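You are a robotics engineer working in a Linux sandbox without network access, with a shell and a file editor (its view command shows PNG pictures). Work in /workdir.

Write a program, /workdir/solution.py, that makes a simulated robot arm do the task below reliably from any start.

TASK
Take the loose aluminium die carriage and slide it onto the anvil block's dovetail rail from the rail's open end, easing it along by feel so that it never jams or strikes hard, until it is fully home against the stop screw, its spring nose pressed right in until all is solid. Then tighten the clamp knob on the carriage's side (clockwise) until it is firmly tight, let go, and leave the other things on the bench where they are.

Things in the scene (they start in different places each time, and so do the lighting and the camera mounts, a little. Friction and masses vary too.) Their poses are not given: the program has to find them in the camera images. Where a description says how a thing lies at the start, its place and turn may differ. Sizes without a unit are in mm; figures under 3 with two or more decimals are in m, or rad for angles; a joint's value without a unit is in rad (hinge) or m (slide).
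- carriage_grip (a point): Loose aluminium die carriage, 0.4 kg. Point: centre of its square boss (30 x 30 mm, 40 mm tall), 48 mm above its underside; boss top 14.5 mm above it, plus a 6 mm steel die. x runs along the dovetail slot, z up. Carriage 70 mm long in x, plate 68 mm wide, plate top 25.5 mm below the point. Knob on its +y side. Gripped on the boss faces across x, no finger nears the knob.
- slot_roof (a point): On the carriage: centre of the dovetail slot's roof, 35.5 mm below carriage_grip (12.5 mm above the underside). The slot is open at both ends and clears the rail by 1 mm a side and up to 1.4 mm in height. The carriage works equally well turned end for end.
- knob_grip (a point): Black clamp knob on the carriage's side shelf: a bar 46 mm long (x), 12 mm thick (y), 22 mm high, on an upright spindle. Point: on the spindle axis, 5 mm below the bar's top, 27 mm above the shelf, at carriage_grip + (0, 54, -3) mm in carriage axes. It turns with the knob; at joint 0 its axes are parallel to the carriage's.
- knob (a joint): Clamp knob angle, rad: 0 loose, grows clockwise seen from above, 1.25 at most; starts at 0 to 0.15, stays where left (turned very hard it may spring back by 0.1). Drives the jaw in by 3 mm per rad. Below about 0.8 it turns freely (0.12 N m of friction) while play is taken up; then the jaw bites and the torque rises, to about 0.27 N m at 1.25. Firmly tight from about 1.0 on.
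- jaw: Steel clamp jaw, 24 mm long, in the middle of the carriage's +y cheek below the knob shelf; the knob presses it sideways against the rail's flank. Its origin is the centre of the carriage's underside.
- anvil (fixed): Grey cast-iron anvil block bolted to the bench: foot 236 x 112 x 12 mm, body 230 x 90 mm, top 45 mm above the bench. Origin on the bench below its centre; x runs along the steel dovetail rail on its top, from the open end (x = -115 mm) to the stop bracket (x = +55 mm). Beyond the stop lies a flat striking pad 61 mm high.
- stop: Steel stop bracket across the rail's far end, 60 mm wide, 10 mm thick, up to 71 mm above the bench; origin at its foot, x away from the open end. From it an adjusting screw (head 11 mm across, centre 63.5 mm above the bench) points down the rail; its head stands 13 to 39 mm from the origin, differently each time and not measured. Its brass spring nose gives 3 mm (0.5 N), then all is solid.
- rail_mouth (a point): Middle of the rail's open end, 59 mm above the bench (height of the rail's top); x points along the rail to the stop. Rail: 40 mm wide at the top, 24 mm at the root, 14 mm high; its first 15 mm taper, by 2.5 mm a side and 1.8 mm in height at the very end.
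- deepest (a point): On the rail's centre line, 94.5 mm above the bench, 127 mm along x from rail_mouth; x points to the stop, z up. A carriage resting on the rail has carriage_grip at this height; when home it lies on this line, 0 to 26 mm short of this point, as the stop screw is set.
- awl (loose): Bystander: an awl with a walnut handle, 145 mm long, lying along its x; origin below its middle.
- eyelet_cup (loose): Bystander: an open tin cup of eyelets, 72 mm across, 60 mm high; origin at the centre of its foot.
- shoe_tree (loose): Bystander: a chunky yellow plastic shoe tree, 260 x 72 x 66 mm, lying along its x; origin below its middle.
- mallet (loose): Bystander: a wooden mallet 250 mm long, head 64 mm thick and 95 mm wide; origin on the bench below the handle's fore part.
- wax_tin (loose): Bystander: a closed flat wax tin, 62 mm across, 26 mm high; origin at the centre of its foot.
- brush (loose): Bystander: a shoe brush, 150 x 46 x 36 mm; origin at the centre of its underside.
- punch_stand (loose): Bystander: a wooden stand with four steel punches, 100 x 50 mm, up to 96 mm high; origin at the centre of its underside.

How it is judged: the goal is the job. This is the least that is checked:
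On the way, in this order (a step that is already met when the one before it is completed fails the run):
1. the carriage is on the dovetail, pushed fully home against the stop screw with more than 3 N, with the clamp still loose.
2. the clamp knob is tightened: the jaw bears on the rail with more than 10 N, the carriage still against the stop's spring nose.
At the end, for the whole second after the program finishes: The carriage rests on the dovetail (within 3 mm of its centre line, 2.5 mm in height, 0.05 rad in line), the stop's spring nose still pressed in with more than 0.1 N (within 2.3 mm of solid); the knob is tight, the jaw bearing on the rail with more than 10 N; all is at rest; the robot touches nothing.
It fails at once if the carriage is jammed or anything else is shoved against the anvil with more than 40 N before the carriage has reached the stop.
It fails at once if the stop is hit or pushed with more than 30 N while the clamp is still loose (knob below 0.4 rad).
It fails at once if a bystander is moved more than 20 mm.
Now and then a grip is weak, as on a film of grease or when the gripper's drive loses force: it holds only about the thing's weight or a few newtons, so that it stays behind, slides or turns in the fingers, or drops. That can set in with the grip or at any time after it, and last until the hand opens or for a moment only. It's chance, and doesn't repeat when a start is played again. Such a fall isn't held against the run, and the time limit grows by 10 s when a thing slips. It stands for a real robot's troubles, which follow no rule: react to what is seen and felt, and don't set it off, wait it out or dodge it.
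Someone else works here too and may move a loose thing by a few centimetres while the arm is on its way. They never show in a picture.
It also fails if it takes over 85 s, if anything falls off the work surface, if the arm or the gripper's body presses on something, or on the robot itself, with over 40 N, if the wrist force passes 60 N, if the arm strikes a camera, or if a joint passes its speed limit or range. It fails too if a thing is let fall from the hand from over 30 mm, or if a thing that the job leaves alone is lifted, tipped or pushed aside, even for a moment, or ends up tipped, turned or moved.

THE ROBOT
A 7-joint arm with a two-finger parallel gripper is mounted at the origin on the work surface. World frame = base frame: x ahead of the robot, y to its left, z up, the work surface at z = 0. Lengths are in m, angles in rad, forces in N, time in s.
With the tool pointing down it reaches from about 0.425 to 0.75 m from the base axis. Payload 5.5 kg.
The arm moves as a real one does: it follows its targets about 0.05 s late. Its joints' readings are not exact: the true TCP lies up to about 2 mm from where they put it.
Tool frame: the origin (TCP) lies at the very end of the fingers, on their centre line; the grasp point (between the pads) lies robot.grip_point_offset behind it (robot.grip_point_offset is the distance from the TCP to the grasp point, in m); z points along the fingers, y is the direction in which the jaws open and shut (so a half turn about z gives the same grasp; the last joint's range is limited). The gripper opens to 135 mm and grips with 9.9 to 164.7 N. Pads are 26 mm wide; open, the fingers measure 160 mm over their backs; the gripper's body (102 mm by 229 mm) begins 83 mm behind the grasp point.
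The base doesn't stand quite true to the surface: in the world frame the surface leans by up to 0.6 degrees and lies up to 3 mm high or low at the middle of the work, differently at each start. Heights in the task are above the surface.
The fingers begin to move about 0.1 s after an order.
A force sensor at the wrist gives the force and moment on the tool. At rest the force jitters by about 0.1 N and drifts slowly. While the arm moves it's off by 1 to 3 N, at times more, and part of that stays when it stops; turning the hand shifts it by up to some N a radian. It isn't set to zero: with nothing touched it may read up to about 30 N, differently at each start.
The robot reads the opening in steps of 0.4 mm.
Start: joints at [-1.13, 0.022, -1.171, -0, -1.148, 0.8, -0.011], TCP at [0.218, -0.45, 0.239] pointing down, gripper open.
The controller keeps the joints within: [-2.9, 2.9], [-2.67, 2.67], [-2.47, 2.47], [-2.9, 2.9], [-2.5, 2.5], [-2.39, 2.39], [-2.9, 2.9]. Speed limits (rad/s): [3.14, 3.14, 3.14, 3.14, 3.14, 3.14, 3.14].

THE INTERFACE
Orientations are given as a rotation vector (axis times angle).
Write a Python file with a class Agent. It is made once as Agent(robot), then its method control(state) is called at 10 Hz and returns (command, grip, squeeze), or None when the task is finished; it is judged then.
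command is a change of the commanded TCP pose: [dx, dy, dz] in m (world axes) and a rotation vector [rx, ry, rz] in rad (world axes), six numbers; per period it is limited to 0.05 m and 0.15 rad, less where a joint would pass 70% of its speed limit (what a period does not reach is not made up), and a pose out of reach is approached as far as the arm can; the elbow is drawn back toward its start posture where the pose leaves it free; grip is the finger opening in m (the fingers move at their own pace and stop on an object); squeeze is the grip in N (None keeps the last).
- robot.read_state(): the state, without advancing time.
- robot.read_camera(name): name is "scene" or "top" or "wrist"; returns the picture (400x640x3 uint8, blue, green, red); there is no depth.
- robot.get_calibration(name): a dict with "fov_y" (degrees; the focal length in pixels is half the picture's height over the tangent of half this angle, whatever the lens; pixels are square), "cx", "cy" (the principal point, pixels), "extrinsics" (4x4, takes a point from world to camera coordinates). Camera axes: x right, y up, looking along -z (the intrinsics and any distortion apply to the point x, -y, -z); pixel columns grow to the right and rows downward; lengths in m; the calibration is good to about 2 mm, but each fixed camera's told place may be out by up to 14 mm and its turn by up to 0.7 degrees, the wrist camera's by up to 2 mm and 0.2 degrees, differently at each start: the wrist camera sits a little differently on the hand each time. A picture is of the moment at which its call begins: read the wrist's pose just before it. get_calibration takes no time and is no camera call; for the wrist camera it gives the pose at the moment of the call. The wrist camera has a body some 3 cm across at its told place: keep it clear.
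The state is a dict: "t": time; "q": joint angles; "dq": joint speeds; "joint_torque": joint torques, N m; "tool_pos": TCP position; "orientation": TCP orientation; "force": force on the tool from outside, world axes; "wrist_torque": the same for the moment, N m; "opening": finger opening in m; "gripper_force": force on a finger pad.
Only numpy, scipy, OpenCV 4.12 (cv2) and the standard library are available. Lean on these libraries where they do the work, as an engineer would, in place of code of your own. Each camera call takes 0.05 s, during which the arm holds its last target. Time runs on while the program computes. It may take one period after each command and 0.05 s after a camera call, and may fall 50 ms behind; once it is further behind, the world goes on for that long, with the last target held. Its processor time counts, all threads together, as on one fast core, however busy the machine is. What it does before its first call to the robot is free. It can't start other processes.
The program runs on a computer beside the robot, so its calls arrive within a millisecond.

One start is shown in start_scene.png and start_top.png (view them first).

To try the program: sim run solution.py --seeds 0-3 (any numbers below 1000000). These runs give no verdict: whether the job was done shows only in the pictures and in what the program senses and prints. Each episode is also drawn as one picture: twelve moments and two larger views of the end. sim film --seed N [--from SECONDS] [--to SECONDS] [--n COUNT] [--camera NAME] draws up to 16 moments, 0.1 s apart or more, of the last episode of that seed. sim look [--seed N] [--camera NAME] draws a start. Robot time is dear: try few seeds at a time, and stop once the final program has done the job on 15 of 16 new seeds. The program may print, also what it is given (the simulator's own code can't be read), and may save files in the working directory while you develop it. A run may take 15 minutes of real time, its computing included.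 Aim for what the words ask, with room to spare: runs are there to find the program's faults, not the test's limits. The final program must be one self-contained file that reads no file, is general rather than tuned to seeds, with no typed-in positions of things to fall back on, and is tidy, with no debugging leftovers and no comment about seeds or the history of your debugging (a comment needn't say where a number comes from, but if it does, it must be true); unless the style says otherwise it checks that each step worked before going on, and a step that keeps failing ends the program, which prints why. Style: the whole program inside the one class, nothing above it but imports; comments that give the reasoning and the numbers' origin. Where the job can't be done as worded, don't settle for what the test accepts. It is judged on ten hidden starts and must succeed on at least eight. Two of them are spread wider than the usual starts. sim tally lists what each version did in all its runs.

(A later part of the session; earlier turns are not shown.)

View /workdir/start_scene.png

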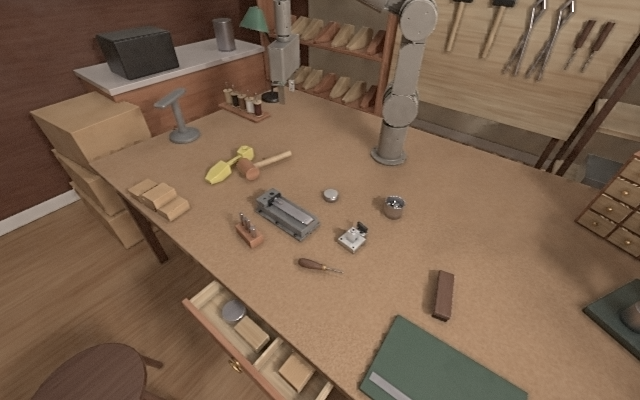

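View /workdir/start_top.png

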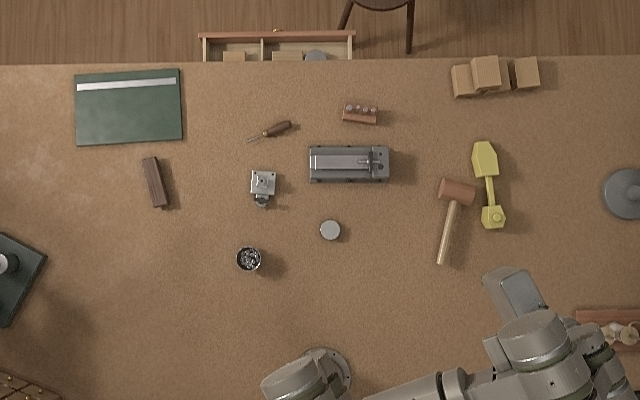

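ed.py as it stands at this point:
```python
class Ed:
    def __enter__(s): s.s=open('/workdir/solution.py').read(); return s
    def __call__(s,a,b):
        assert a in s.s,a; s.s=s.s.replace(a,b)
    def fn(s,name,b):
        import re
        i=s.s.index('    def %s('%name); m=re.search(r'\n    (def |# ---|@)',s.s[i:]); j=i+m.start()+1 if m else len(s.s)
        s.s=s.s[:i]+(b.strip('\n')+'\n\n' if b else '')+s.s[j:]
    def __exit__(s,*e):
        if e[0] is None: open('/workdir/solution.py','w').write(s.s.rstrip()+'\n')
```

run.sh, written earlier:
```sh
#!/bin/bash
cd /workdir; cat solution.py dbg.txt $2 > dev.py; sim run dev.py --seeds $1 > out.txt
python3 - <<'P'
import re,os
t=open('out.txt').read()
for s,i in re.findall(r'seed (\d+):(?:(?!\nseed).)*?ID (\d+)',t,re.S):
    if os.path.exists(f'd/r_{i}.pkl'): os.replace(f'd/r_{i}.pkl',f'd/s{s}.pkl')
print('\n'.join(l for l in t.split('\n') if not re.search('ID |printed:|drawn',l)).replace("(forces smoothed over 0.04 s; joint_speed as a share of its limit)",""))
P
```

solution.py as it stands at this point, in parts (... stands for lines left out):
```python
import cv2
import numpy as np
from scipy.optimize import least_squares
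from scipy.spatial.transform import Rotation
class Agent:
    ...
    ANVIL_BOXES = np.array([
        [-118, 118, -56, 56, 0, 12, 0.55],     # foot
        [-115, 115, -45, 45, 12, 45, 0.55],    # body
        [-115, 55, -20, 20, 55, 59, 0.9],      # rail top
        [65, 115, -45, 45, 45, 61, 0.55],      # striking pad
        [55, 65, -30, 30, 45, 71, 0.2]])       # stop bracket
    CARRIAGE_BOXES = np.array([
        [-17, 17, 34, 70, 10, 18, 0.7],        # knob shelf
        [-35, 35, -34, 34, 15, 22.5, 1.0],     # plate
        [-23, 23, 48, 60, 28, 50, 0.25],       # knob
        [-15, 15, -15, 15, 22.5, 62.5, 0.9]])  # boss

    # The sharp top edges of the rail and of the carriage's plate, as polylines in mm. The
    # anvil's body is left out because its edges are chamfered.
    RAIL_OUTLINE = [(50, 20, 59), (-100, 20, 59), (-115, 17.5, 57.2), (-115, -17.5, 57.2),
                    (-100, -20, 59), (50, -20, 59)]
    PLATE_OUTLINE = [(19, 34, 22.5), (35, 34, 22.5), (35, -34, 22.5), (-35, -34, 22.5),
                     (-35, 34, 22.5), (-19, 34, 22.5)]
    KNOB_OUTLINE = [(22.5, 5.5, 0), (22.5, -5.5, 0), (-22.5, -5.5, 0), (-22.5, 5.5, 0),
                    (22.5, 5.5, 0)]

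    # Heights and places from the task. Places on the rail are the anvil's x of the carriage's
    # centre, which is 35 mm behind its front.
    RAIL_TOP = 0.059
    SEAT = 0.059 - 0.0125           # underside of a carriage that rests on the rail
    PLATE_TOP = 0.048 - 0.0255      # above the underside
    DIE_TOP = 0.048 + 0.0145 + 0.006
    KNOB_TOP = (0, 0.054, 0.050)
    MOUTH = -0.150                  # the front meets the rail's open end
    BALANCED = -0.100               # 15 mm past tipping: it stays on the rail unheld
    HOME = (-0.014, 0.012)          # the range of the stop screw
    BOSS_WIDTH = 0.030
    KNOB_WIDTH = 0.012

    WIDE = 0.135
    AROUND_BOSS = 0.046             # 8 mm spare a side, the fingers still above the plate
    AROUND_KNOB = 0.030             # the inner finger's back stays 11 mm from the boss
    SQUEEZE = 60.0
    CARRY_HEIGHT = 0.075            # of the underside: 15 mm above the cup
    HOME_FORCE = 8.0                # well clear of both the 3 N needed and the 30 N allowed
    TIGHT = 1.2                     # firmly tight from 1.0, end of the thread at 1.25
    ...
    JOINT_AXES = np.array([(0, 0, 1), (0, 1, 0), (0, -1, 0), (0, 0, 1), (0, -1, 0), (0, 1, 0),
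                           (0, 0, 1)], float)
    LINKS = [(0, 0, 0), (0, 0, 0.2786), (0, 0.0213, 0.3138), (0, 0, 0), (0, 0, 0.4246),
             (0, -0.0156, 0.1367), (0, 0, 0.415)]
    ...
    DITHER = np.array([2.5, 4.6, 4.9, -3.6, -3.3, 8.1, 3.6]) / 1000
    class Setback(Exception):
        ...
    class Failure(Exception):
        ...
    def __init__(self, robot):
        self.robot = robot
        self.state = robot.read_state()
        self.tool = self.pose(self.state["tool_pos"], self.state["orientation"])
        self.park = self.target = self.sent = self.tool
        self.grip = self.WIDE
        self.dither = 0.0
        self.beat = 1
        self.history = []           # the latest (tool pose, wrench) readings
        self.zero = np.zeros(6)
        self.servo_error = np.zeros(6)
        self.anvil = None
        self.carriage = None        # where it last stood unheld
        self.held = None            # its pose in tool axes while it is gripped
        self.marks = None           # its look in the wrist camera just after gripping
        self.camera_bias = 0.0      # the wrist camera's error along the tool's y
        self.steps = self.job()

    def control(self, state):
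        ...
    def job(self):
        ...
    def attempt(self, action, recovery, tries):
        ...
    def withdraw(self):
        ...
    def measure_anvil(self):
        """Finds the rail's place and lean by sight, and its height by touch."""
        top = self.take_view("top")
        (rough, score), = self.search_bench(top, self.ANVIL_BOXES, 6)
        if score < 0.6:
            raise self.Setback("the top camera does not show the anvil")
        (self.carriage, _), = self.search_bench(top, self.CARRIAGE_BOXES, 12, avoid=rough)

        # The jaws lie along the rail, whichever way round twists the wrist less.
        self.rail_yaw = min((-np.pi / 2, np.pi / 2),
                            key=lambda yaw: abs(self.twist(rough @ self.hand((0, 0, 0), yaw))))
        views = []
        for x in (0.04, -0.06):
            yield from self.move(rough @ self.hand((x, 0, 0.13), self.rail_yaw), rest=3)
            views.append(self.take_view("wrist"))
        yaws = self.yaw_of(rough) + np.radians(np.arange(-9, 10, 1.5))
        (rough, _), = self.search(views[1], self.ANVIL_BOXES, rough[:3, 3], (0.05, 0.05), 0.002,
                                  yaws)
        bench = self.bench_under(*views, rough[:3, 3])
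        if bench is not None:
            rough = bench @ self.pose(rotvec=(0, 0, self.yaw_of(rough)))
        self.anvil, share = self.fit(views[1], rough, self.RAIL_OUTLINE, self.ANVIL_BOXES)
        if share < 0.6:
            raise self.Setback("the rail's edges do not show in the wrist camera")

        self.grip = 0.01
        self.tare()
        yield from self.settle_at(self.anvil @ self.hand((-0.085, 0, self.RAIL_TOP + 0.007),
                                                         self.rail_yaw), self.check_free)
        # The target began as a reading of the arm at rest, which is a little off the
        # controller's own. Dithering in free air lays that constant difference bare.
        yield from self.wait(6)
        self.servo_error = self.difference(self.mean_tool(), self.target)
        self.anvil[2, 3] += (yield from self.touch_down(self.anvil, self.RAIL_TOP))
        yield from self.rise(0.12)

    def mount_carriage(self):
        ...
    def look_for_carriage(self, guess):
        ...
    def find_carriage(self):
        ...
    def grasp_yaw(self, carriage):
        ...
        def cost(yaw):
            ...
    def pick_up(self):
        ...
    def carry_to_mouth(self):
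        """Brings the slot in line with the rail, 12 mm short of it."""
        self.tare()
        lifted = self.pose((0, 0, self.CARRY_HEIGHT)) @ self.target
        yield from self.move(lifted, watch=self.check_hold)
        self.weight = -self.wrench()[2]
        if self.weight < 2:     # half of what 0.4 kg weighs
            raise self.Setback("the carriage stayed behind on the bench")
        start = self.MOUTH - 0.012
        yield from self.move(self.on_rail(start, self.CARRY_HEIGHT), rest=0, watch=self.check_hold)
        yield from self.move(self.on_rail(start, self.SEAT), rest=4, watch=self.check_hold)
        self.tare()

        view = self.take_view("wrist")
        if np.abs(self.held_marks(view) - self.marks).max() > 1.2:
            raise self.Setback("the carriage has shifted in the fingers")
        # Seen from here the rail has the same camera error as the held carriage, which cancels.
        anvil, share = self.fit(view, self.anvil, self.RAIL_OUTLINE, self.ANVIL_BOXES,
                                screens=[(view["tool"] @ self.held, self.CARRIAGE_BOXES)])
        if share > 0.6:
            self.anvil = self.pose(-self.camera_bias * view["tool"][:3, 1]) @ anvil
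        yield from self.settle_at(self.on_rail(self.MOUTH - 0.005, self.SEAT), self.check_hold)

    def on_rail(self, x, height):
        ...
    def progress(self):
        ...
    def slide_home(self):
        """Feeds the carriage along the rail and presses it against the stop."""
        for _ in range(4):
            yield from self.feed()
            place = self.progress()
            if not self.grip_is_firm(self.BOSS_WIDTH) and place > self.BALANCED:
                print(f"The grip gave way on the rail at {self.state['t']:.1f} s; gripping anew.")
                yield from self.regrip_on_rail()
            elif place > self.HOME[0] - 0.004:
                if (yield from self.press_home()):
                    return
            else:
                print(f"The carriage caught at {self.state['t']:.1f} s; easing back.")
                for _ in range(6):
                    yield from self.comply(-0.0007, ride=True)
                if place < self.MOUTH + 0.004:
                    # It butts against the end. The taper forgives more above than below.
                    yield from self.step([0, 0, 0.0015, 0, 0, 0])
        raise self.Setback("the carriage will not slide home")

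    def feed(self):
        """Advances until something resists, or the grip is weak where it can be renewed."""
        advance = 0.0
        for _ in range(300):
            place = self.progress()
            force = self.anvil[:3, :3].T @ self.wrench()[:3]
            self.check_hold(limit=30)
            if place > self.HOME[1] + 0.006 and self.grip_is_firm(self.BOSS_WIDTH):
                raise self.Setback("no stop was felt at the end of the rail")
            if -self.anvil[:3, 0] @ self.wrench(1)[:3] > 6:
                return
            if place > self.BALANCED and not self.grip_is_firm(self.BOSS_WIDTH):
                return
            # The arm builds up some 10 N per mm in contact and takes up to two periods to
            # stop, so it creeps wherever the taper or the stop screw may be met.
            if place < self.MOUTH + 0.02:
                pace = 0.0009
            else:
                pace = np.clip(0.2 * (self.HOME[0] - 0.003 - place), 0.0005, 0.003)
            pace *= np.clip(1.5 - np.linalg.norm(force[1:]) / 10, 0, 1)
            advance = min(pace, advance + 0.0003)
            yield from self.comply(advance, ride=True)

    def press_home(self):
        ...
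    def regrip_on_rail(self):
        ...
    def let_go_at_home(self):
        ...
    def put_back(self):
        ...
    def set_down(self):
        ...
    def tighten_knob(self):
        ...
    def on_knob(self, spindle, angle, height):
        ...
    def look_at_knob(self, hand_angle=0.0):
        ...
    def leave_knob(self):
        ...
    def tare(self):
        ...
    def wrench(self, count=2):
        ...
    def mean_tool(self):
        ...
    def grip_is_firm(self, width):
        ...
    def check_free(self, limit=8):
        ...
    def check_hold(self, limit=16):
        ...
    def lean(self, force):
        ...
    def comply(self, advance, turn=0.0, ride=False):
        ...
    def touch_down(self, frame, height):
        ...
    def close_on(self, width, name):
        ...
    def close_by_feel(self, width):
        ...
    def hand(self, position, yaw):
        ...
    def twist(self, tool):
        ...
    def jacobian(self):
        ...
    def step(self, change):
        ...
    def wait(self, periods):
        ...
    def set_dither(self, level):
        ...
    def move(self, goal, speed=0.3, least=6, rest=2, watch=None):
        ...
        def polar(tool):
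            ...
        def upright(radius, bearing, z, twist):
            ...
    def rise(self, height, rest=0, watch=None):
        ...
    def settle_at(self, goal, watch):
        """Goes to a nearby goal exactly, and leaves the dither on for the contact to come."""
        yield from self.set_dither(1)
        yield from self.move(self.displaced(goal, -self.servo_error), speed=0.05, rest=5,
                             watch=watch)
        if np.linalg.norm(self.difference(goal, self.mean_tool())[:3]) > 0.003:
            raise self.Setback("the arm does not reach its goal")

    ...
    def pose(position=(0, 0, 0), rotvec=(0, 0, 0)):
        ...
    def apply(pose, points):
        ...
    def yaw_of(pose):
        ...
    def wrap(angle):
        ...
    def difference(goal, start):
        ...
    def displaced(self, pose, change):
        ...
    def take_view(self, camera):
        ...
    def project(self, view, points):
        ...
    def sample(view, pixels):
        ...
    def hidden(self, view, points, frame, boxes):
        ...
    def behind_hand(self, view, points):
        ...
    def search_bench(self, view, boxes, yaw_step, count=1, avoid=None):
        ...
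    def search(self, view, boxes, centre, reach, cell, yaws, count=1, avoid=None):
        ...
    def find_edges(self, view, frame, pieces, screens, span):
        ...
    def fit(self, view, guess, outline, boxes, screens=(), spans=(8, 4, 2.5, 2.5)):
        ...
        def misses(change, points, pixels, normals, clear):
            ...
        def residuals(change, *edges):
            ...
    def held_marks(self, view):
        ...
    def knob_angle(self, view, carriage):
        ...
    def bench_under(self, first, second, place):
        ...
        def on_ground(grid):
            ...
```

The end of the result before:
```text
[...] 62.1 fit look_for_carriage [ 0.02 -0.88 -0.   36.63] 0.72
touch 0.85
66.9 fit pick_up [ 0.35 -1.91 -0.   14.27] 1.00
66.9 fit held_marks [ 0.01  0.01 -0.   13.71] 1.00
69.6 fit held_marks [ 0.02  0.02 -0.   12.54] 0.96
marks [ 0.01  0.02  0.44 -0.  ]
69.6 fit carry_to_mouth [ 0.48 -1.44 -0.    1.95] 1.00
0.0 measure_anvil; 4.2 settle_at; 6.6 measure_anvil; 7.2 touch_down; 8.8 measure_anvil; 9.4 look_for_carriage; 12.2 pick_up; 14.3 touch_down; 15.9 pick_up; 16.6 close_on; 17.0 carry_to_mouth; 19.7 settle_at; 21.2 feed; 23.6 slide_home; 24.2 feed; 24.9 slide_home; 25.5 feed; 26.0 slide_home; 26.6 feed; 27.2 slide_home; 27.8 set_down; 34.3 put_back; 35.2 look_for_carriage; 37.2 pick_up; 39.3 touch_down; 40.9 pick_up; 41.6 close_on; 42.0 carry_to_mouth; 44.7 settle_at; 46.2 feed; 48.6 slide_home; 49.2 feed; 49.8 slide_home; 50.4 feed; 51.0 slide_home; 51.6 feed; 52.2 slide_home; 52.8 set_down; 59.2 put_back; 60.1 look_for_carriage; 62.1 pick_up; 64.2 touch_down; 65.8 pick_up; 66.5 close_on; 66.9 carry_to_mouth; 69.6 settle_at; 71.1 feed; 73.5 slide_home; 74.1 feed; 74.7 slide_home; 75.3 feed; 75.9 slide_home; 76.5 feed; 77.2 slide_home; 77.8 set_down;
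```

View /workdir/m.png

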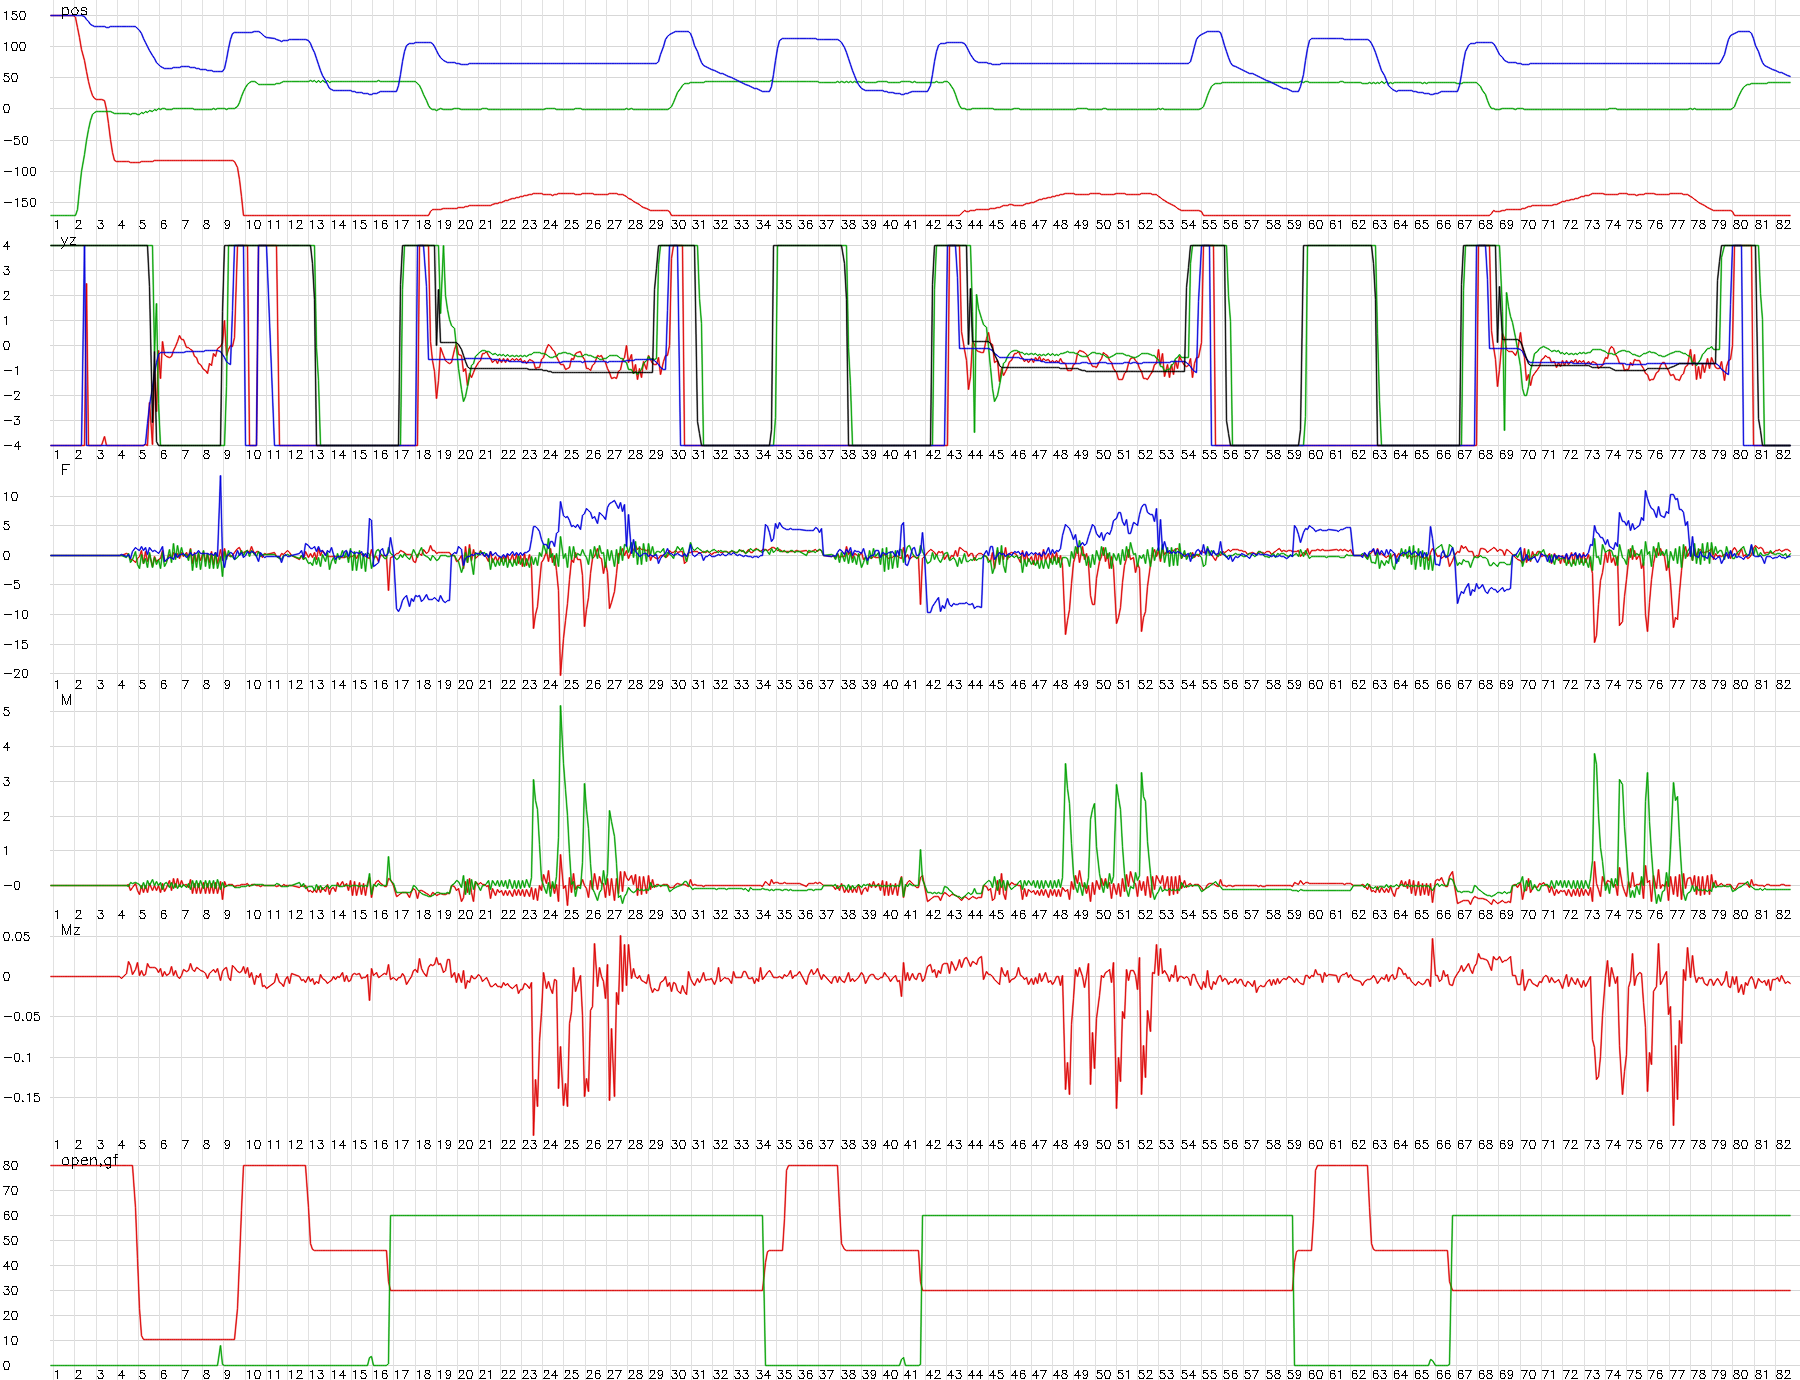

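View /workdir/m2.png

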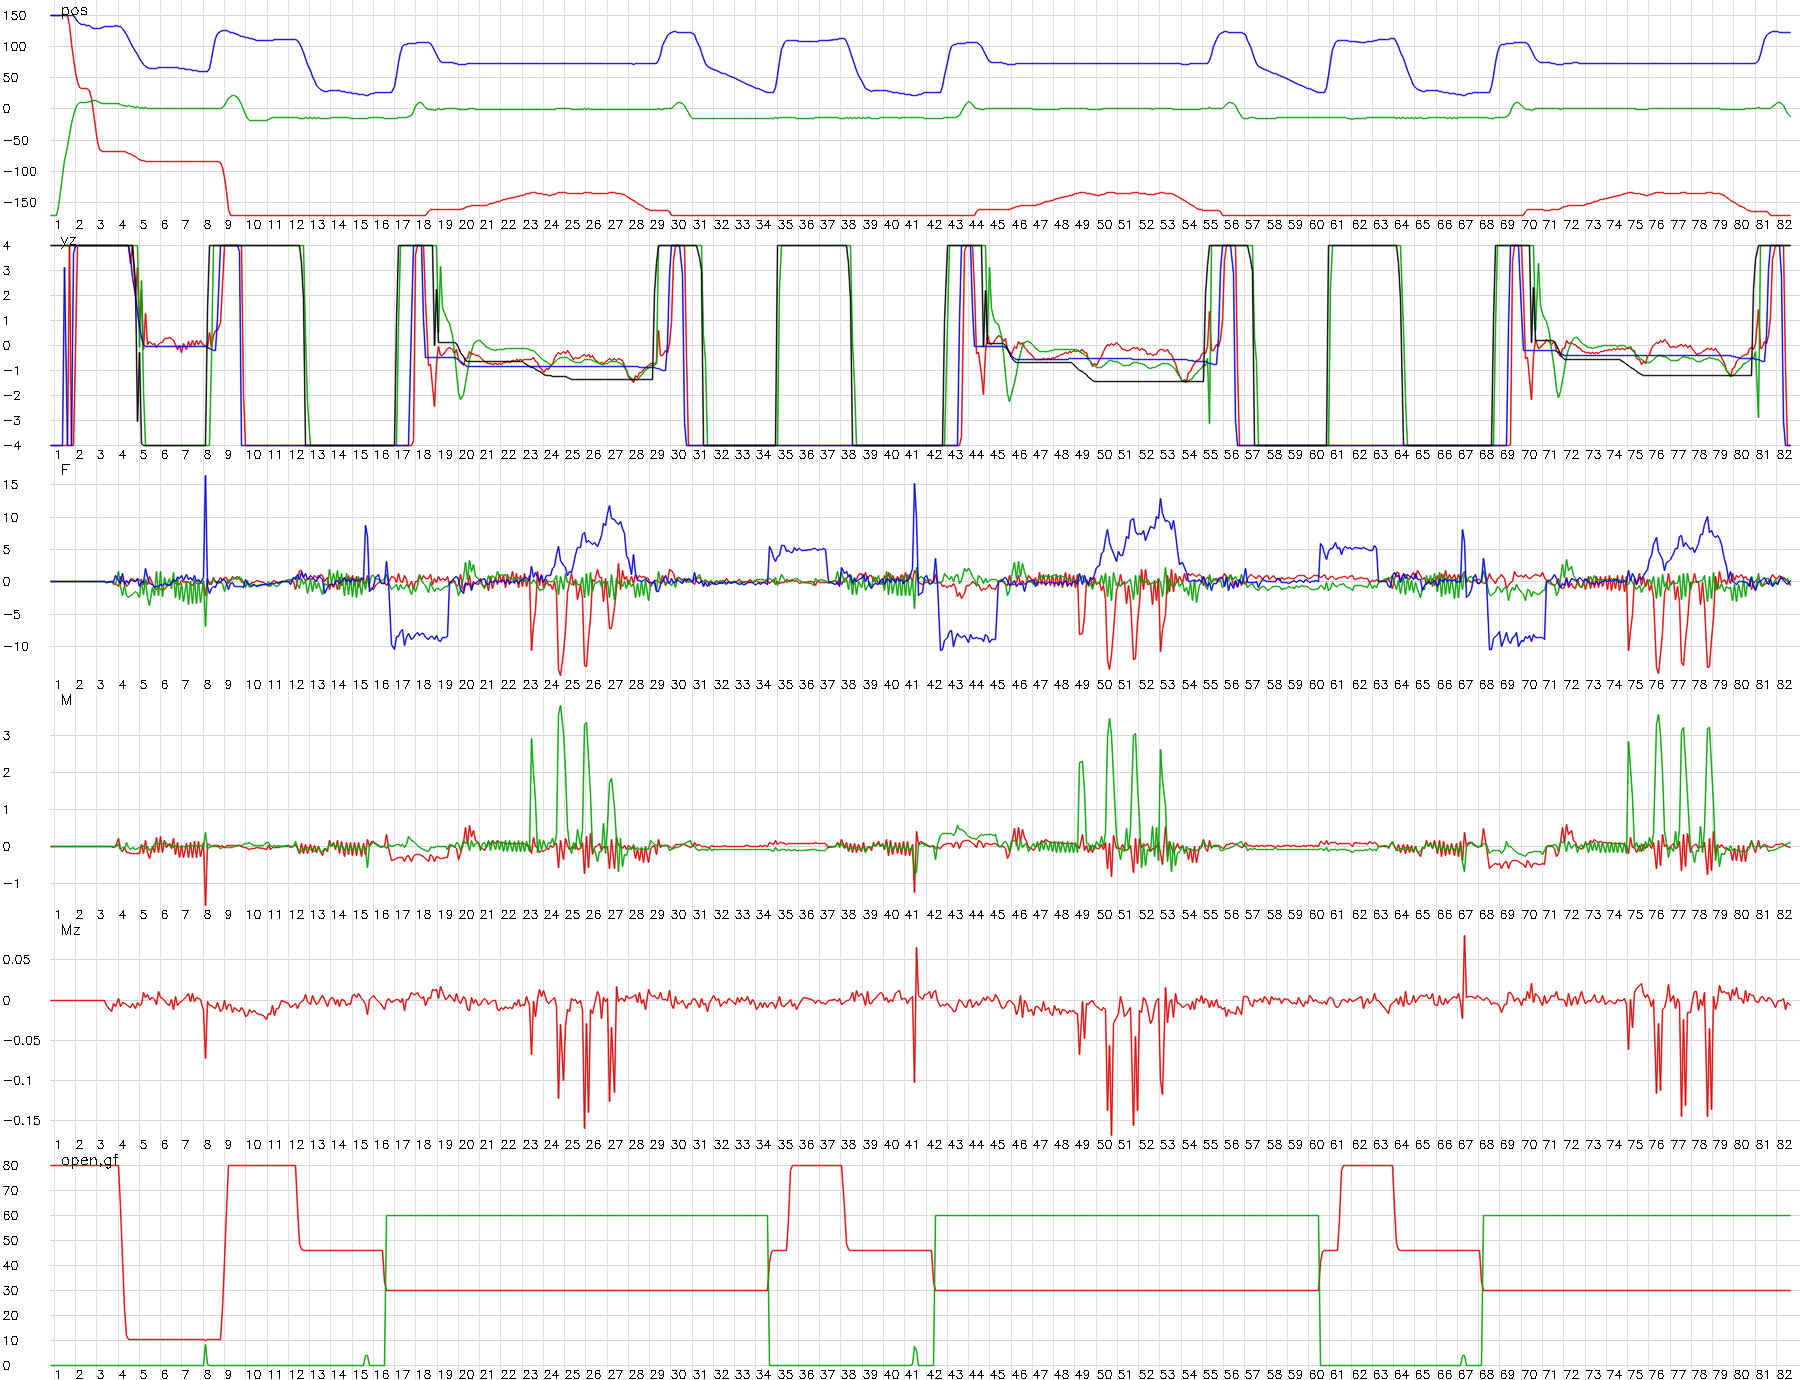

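```bash
cd /workdir; python3 - <<'E'
from ed import *
with Ed() as e:
    e.fn('comply','''
    def comply(self, advance, turn=0.0, load=(-1, 1), sweep=(0, 0)):
        """One step along the rail (and clockwise), giving way to forces across it.

        load is the range of upward force that is let be; sweep is added sideways and upward.
        """
        force = self.anvil[:3, :3].T @ self.wrench()[:3]
        excess = force[1:] - np.clip(force[1:], [-1, load[0]], [1, load[1]])
        # 0.03 mm per N against some 10 N per mm sheds about a third of the force each period.
        give = np.clip(3e-5 * excess, -0.0005, 0.0005) + sweep
        yield from self.step(np.r_[self.anvil[:3, :3] @ np.r_[advance, give],
                                   -turn * self.anvil[:3, 2]])

    def glide(self, advance):
        """One step with the carriage in hand.

        It floats over the lip. After that it sinks until the rail bears part or all of its
        weight, which is where the dovetail leaves most play to the sides.
        """
        riding = self.progress() > self.LIP + 0.005
        yield from self.comply(advance, load=(2, self.weight + 1) if riding else (-1, 1))
''')
    import re
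    e.s=re.sub(r"self\.comply\((.*), ride=True\)",r"self.glide(\1)",e.s)
    e("    BALANCED =","    LIP = -0.135                    # the front meets the taper's end, where a slight edge is felt\n    BALANCED =")
    e('''                print(f"The carriage caught at {self.state['t']:.1f} s; easing back.")
                for _ in range(6):
                    yield from self.glide(-0.0007)
                if place < self.MOUTH + 0.004:
                    # It butts against the end. The taper forgives more above than below.
                    yield from self.step([0, 0, 0.0015, 0, 0, 0])
        raise self.Setback("the carriage will not slide home")
''','''                print(f"The carriage caught at {self.state['t']:.1f} s; easing it past.")
                yield from self.ease_past(place)
        raise self.Setback("the carriage will not slide home")

    def ease_past(self, place):
        """Leans lightly on the edge that caught and sweeps the slot up and down across it.

        On the way up the dovetail's flanks centre the carriage, so on the way down it passes
        through the middle of its play.
        """
        base, direction = self.tool[2, 3], 1
        for _ in range(60):
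            self.check_hold(limit=30)
            if self.progress() > place + 0.0008:
                return
            wrench, height = self.wrench(), self.tool[2, 3] - base
            if wrench[2] < -4 or height > 0.003:
                direction = -1
            elif wrench[2] > 4 or height < -0.002:
                direction = 1
            # The moment about the upright tells on which side it has caught: make room there.
            side = np.clip(wrench[5] / 0.06, -1, 1)
            yield from self.comply(2 * self.lean(3.5), load=(-5, 5),
                                   sweep=(0.00003 * side, 0.00017 * direction))
        raise self.Setback("the carriage stays caught on the rail")
''')
    e('''        yield from self.settle_at(self.on_rail(self.MOUTH - 0.005, self.SEAT), self.check_hold)''','''        # Half of the slot's 1.4 mm of play in height.
        yield from self.settle_at(self.on_rail(self.MOUTH - 0.005, self.SEAT + 0.0007),
                                  self.check_hold)''')
    e('''short of it."""
        self.tare()
''','''short of it."""
''')
    e('''            if place < self.MOUTH + 0.02:
                pace = 0.0009
''','''            if place < self.LIP + 0.002:
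                pace = 0.0008 if place < self.LIP - 0.003 else 0.0005
''')
    e("wherever the taper or the stop","wherever the rail's end, the lip or the stop")
    e('''[(19, 34, 22.5), (35, 34, 22.5), (35, -34, 22.5), (-35, -34, 22.5),
                     (-35, 34, 22.5), (-19, 34, 22.5)]''','''[(19, 33.7, 22.5), (34.7, 33.7, 22.5), (34.7, -33.7, 22.5),
                     (-34.7, -33.7, 22.5), (-34.7, 33.7, 22.5), (-19, 33.7, 22.5)]''')
    # the steady descent shows the servo error with no extra wait
    e('''        # The target began as a reading of the arm at rest, which is a little off the
        # controller's own. Dithering in free air lays that constant difference bare.
        yield from self.wait(6)
        self.servo_error = self.difference(self.mean_tool(), self.target)
''','')
    e("        self.servo_error = np.zeros(6)\n","        self.weight = 0.0           # of the carriage, as felt on lifting it\n")
    e('''self.displaced(goal, -self.servo_error), speed=0.05, rest=5,
                             watch=watch)''','''goal, speed=0.05, rest=4, watch=watch)''')
    e("self.park = self.target = self.sent = self.tool","""# Commands are changes to the controller's own target, which at the start lies about
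        # 0.5 mm above the reading (measured from the arm's steady following error).
        self.park = self.target = self.sent = self.pose((0, 0, 0.0005)) @ self.tool""")
    e('''        if np.linalg.norm(self.difference(goal, self.mean_tool())[:3]) > 0.003:''','''        if np.linalg.norm(self.difference(goal, self.mean_tool())[:3]) > 0.005:''')
    e("Goes to a nearby goal exactly, and","Goes slowly to a nearby goal, and")
E
./run.sh 1-2; python3 show.py 2;cp m.png m2.png; python3 show.py 1
```

View /workdir/m.png

View /workdir/m2.png

```text
seed 1: ran (49.72 s, 1.17 s of it while the program computed)
  peaks : {'wrist_N': 15.02, 'joint_speed': 0.4}
    Knob seen at 1.15 rad after 0.27 N m.
    Done at 48.4 s: the carriage is home and clamped.
seed 2: ran (47.32 s, 1.17 s of it while the program computed)
  peaks : {'wrist_N': 15.89, 'joint_speed': 0.4}; upsets: ['carriage was moved 19 mm at 8.8 s']
    Knob seen at 1.14 rad after 0.24 N m.
    Done at 46.0 s: the carriage is home and clamped.
2 run

0.0 search [(array([ 0.51, -0.2 ]), -1.78, 0.9)]
0.0 search [(array([0.59, 0.24]), -2.09, 0.87)]
3.4 search [(array([ 0.5 , -0.21]), -1.81, 0.88)]
3.4 fit measure_anvil [ 2.7   1.56 -0.   -3.57] 0.99
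touch 0.18
9.7 search [(array([0.59, 0.23]), -1.99, 0.82)]
9.7 fit look_for_carriage [ -0.09   1.27   0.   -51.73] 0.98
10.8 search [(array([0.59, 0.23]), -2.09, 0.85)]
10.8 fit look_for_carriage [-0.11 -0.15  0.   54.2 ] 1.00
touch -0.61
15.8 fit pick_up [-0.17 -0.92 -0.    5.07] 1.00
15.8 fit held_marks [ 0.04 -0.04 -0.    4.59] 1.00
18.7 fit held_marks [ 0.49 -0.06  0.   -0.38] 1.00
marks [ 0.11  0.71 -0.19 -0.8 ]
18.7 fit carry_to_mouth [ 0.32 -0.04 -0.    1.04] 1.00
36.1 fit look_at_knob [ 0.83  0.17  0.   -2.69] 1.00
36.1 fit knob_angle [-0.33 -0.17 -0.   60.  ] 1.00
46.0 fit look_at_knob [ 0.62 -0.18  0.   -0.58] 0.89
46.0 fit knob_angle [ -0.96  -0.71  -0.   -94.9 ] 0.86
0.0 measure_anvil; 3.4 settle_at; 5.8 touch_down; 7.3 measure_anvil; 7.9 look_for_carriage; 10.8 pick_up; 12.9 touch_down; 14.7 pick_up; 15.4 close_on; 15.8 carry_to_mouth; 18.7 settle_at; 20.0 glide; 31.6 glide; 32.1 glide; 32.6 let_go_at_home; 33.9 look_at_knob; 36.1 tighten_knob; 36.8 settle_at; 38.6 close_by_feel; 39.8 tighten_knob; 44.0 leave_knob; 44.9 look_at_knob; 46.0 ; 0.0 search [(array([ 0.64, -0.12]), -1.26, 0.88)]
0.0 search [(array([0.57, 0.28]), -1.68, 0.85)]
4.2 search [(array([ 0.65, -0.14]), -1.31, 0.87)]
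4.2 fit measure_anvil [-0.23  0.97  0.   12.25] 1.00
touch -0.01
10.2 search [(array([0.58, 0.25]), -1.68, 0.82)]
10.2 fit look_for_carriage [-0.05 -0.54 -0.   19.1 ] 1.00
11.4 search [(array([0.58, 0.25]), -1.68, 0.86)]
11.4 fit look_for_carriage [-0.04 -0.11 -0.   19.53] 1.00
touch 0.76
16.1 fit pick_up [ 0.16 -2.3  -0.   11.94] 0.88
16.1 fit held_marks [-0.01 -0.03 -0.   11.1 ] 0.88
18.9 fit held_marks [ 0.1   0.03  0.   11.16] 0.96
marks [0.06 0.18 0.23 0.2 ]
18.9 fit carry_to_mouth [0.27 0.68 0.   0.7 ] 1.00
38.3 fit look_at_knob [ 2.7   0.64 -0.   16.26] 0.98
38.3 fit knob_angle [ 0.12 -0.87 -0.   69.89] 0.91
48.4 fit look_at_knob [ 2.86 -2.05 -0.   -4.05] 0.89
48.4 fit knob_angle [-0.8  -0.17 -0.   98.48] 0.95
0.0 measure_anvil; 4.2 settle_at; 6.5 touch_down; 8.0 measure_anvil; 8.6 look_for_carriage; 11.4 pick_up; 13.4 touch_down; 15.0 pick_up; 15.7 close_on; 16.1 carry_to_mouth; 18.9 settle_at; 20.2 glide; 33.9 glide; 34.3 glide; 34.8 let_go_at_home; 36.1 look_at_knob; 38.3 tighten_knob; 39.0 settle_at; 40.8 close_by_feel; 42.0 tighten_knob; 46.4 leave_knob; 47.3 look_at_knob; 48.4 ;
```

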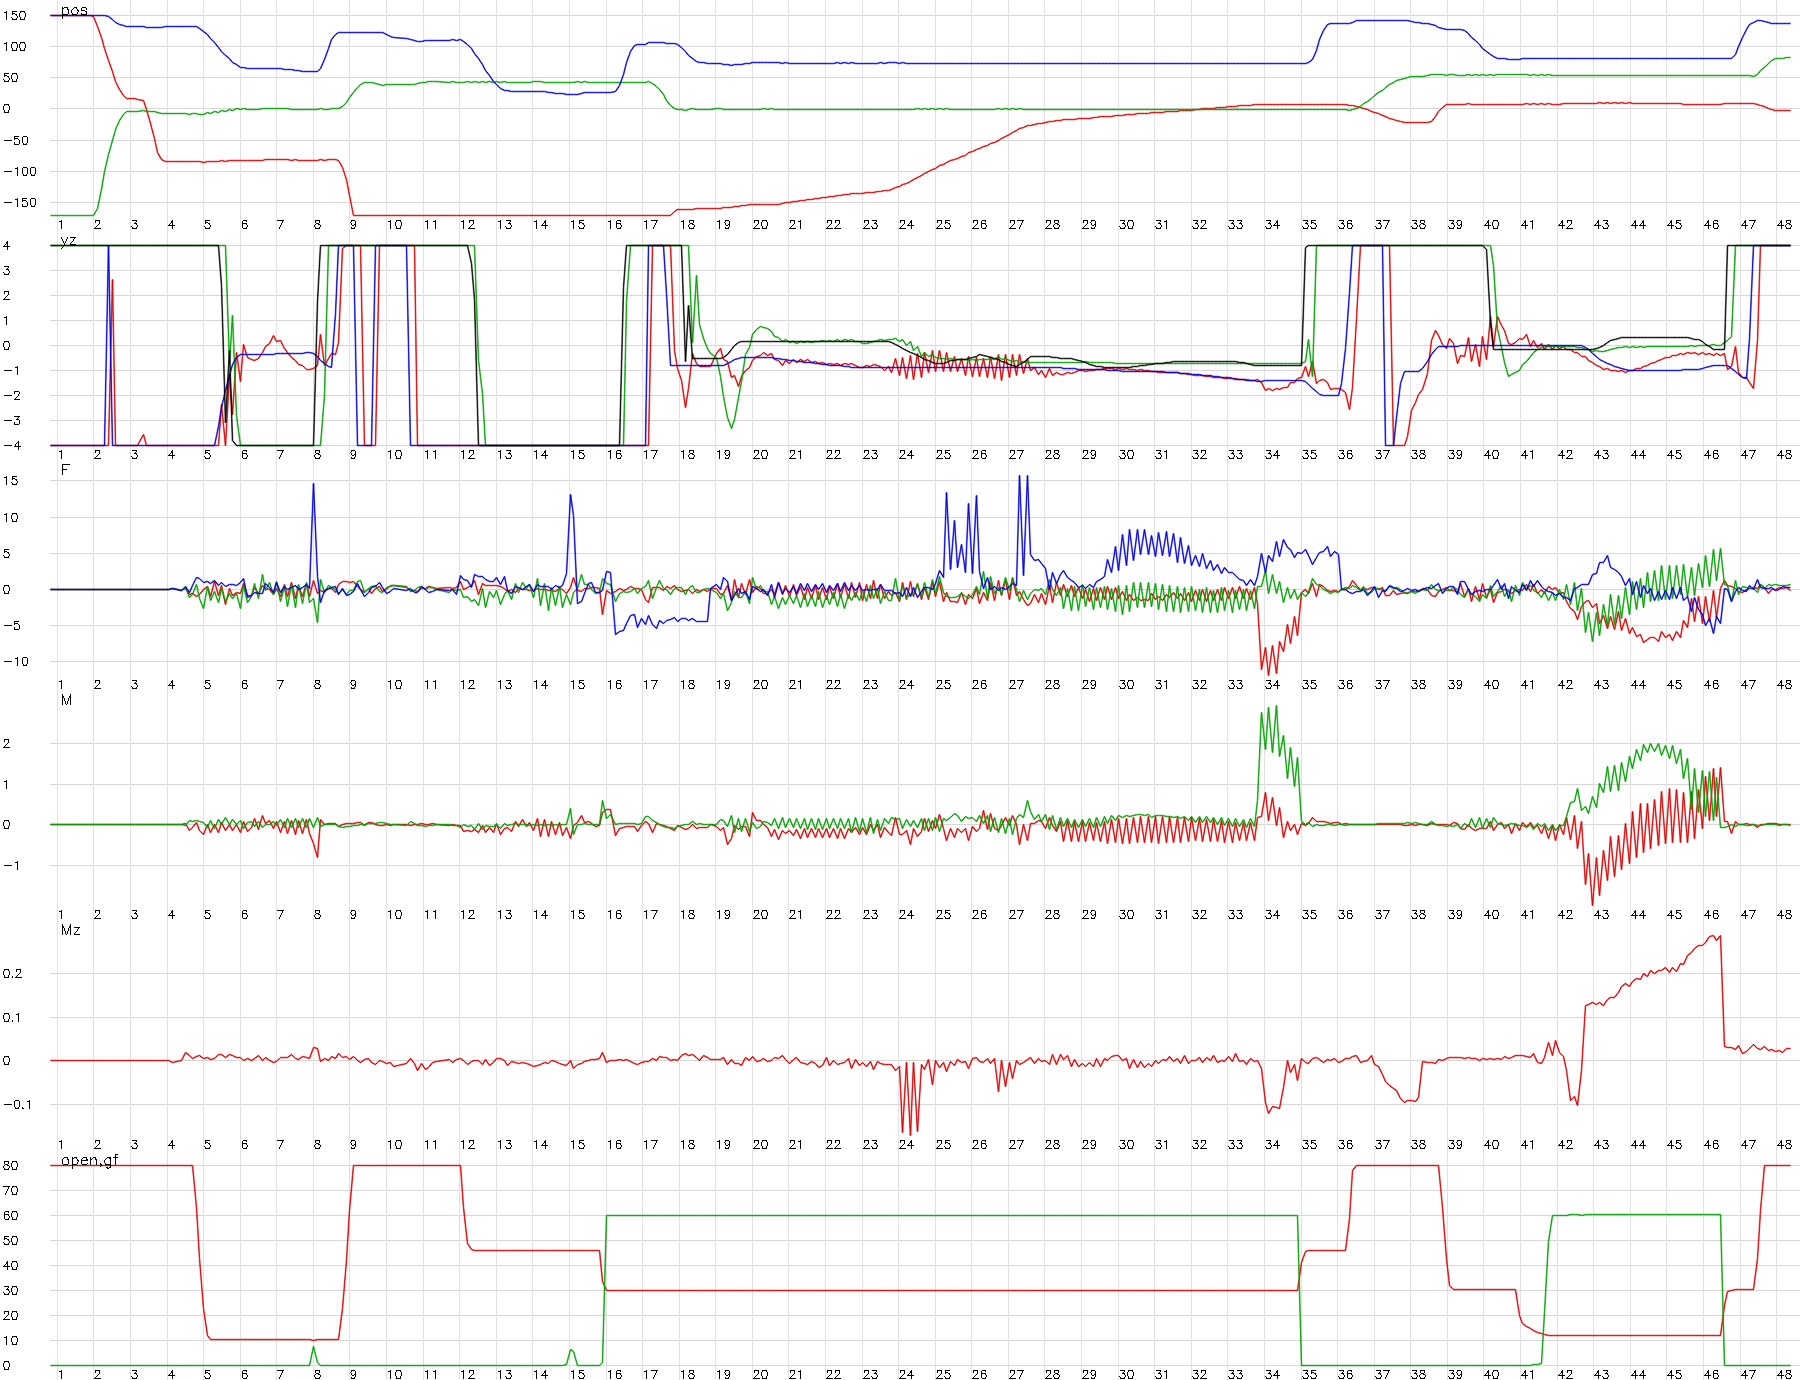

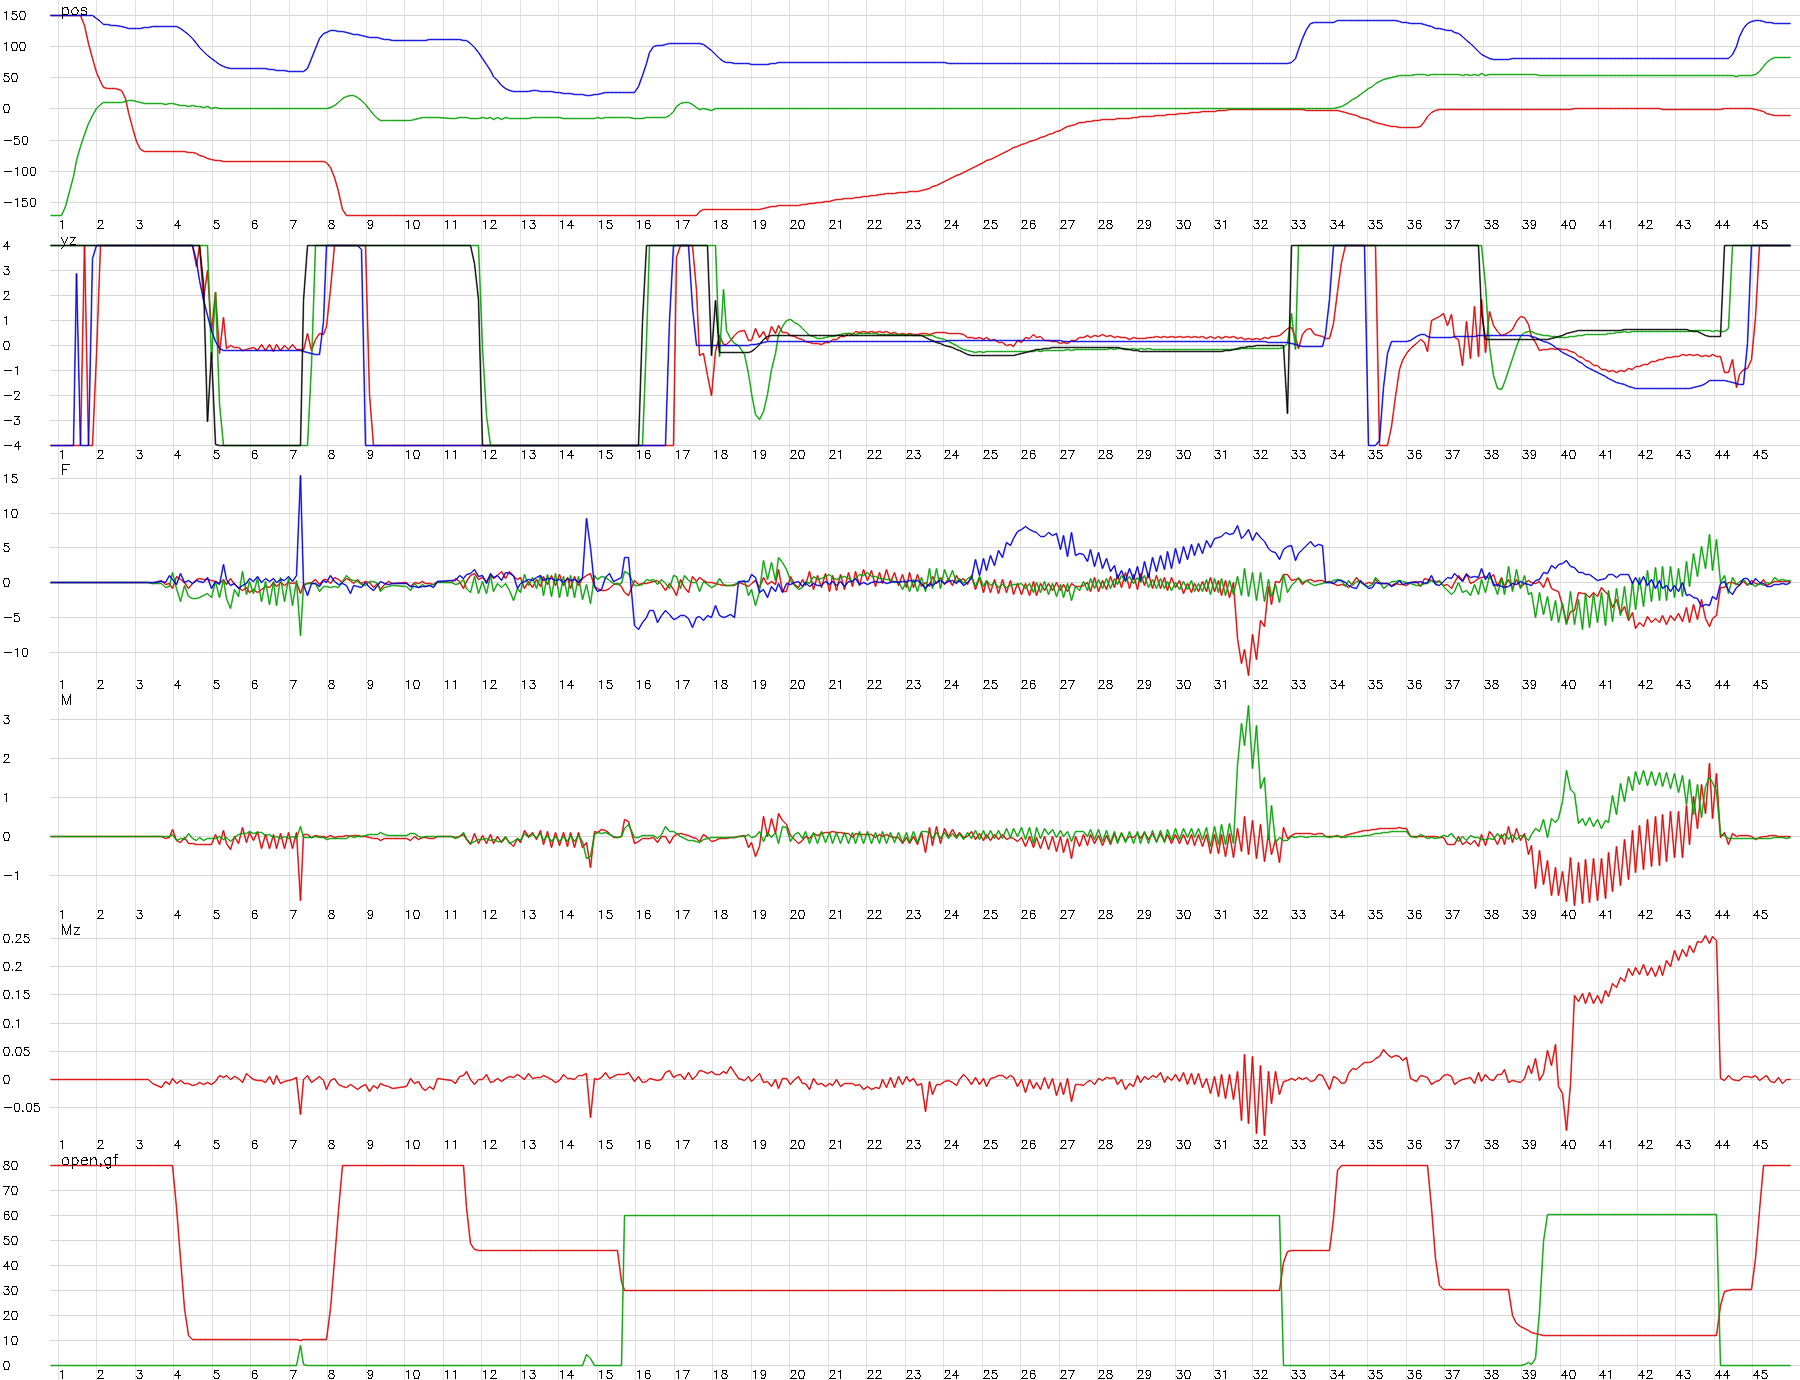

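```bash
cd /workdir; python3 - <<'E'
from ed import *
with Ed() as e:
    e.fn('glide','''
    def glide(self, advance):
        """One step with the carriage in hand.

        It floats over the lip; after that the rail may bear it. Near home it sinks until the
        rail does, so that it will not drop when it is let go.
        """
        place = self.progress()
        least = 2 if place > self.HOME[0] - 0.008 else -1.5
        most = self.weight + 1 if place > self.LIP + 0.005 else 1
        yield from self.comply(advance, load=(least, most))
''')
    e("[-1, load[0]], [1, load[1]]","[-1.3, load[0]], [1.3, load[1]]")
    e("angle < 1.08","angle < 1.05")
E
./run.sh 3-10
```

```text
seed 3: ran (57.68 s, 1.38 s of it while the program computed)
  peaks : {'wrist_N': 18.19, 'joint_speed': 0.43}; upsets: ['carriage was moved 25 mm at 4.6 s']
    Knob seen at 1.15 rad after 0.28 N m.
    Done at 56.3 s: the carriage is home and clamped.
seed 4: ran (48.13 s, 1.18 s of it while the program computed)
  peaks : {'wrist_N': 13.44, 'joint_speed': 0.4}
    Knob seen at 1.15 rad after 0.27 N m.
    Done at 46.8 s: the carriage is home and clamped.
seed 5: ran (45.6 s, 1.15 s of it while the program computed)
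  peaks : {'wrist_N': 14.5, 'joint_speed': 0.4}
    Knob seen at 1.15 rad after 0.18 N m.
    Done at 44.2 s: the carriage is home and clamped.
seed 6: ran (44.43 s, 1.18 s of it while the program computed)
  peaks : {'wrist_N': 14.39, 'joint_speed': 0.41}
    Knob seen at 1.15 rad after 0.30 N m.
    Done at 43.1 s: the carriage is home and clamped.
seed 7: ran (59.7 s, 1.25 s of it while the program computed)
  peaks : {'wrist_N': 11.15, 'joint_speed': 0.4}
    Knob seen at 1.03 rad after 0.28 N m.
    Setback at 48.5 s: the knob is not tight.
    Knob seen at 1.08 rad after 0.36 N m.
    Done at 58.4 s: the carriage is home and clamped.
seed 8: ran (48.99 s, 1.14 s of it while the program computed)
  peaks : {'wrist_N': 16.39, 'joint_speed': 0.39}; upsets: ['carriage was moved 16 mm at 9.1 s']
    Knob seen at 1.15 rad after 0.26 N m.
    Done at 47.6 s: the carriage is home and clamped.
seed 9: ran (50.53 s, 1.18 s of it while the program computed)
  peaks : {'wrist_N': 14.95, 'joint_speed': 0.39}; upsets: ['carriage was moved 22 mm at 9.4 s']
    Knob seen at 1.15 rad after 0.23 N m.
    Done at 49.2 s: the carriage is home and clamped.
seed 10: ran (66.58 s, 2.38 s of it while the program computed)
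  peaks : {'wrist_N': 16.92, 'joint_speed': 0.32}
    Setback at 18.7 s: the carriage has shifted in the fingers.
    Setback at 32.1 s: the carriage slipped out of the fingers.
    Setback at 42.9 s: the carriage has shifted in the fingers.
    Setback at 59.1 s: the carriage has shifted in the fingers.
    Giving up at 65.3 s: the carriage has shifted in the fingers, on the last of 4 tries.
8 run
```

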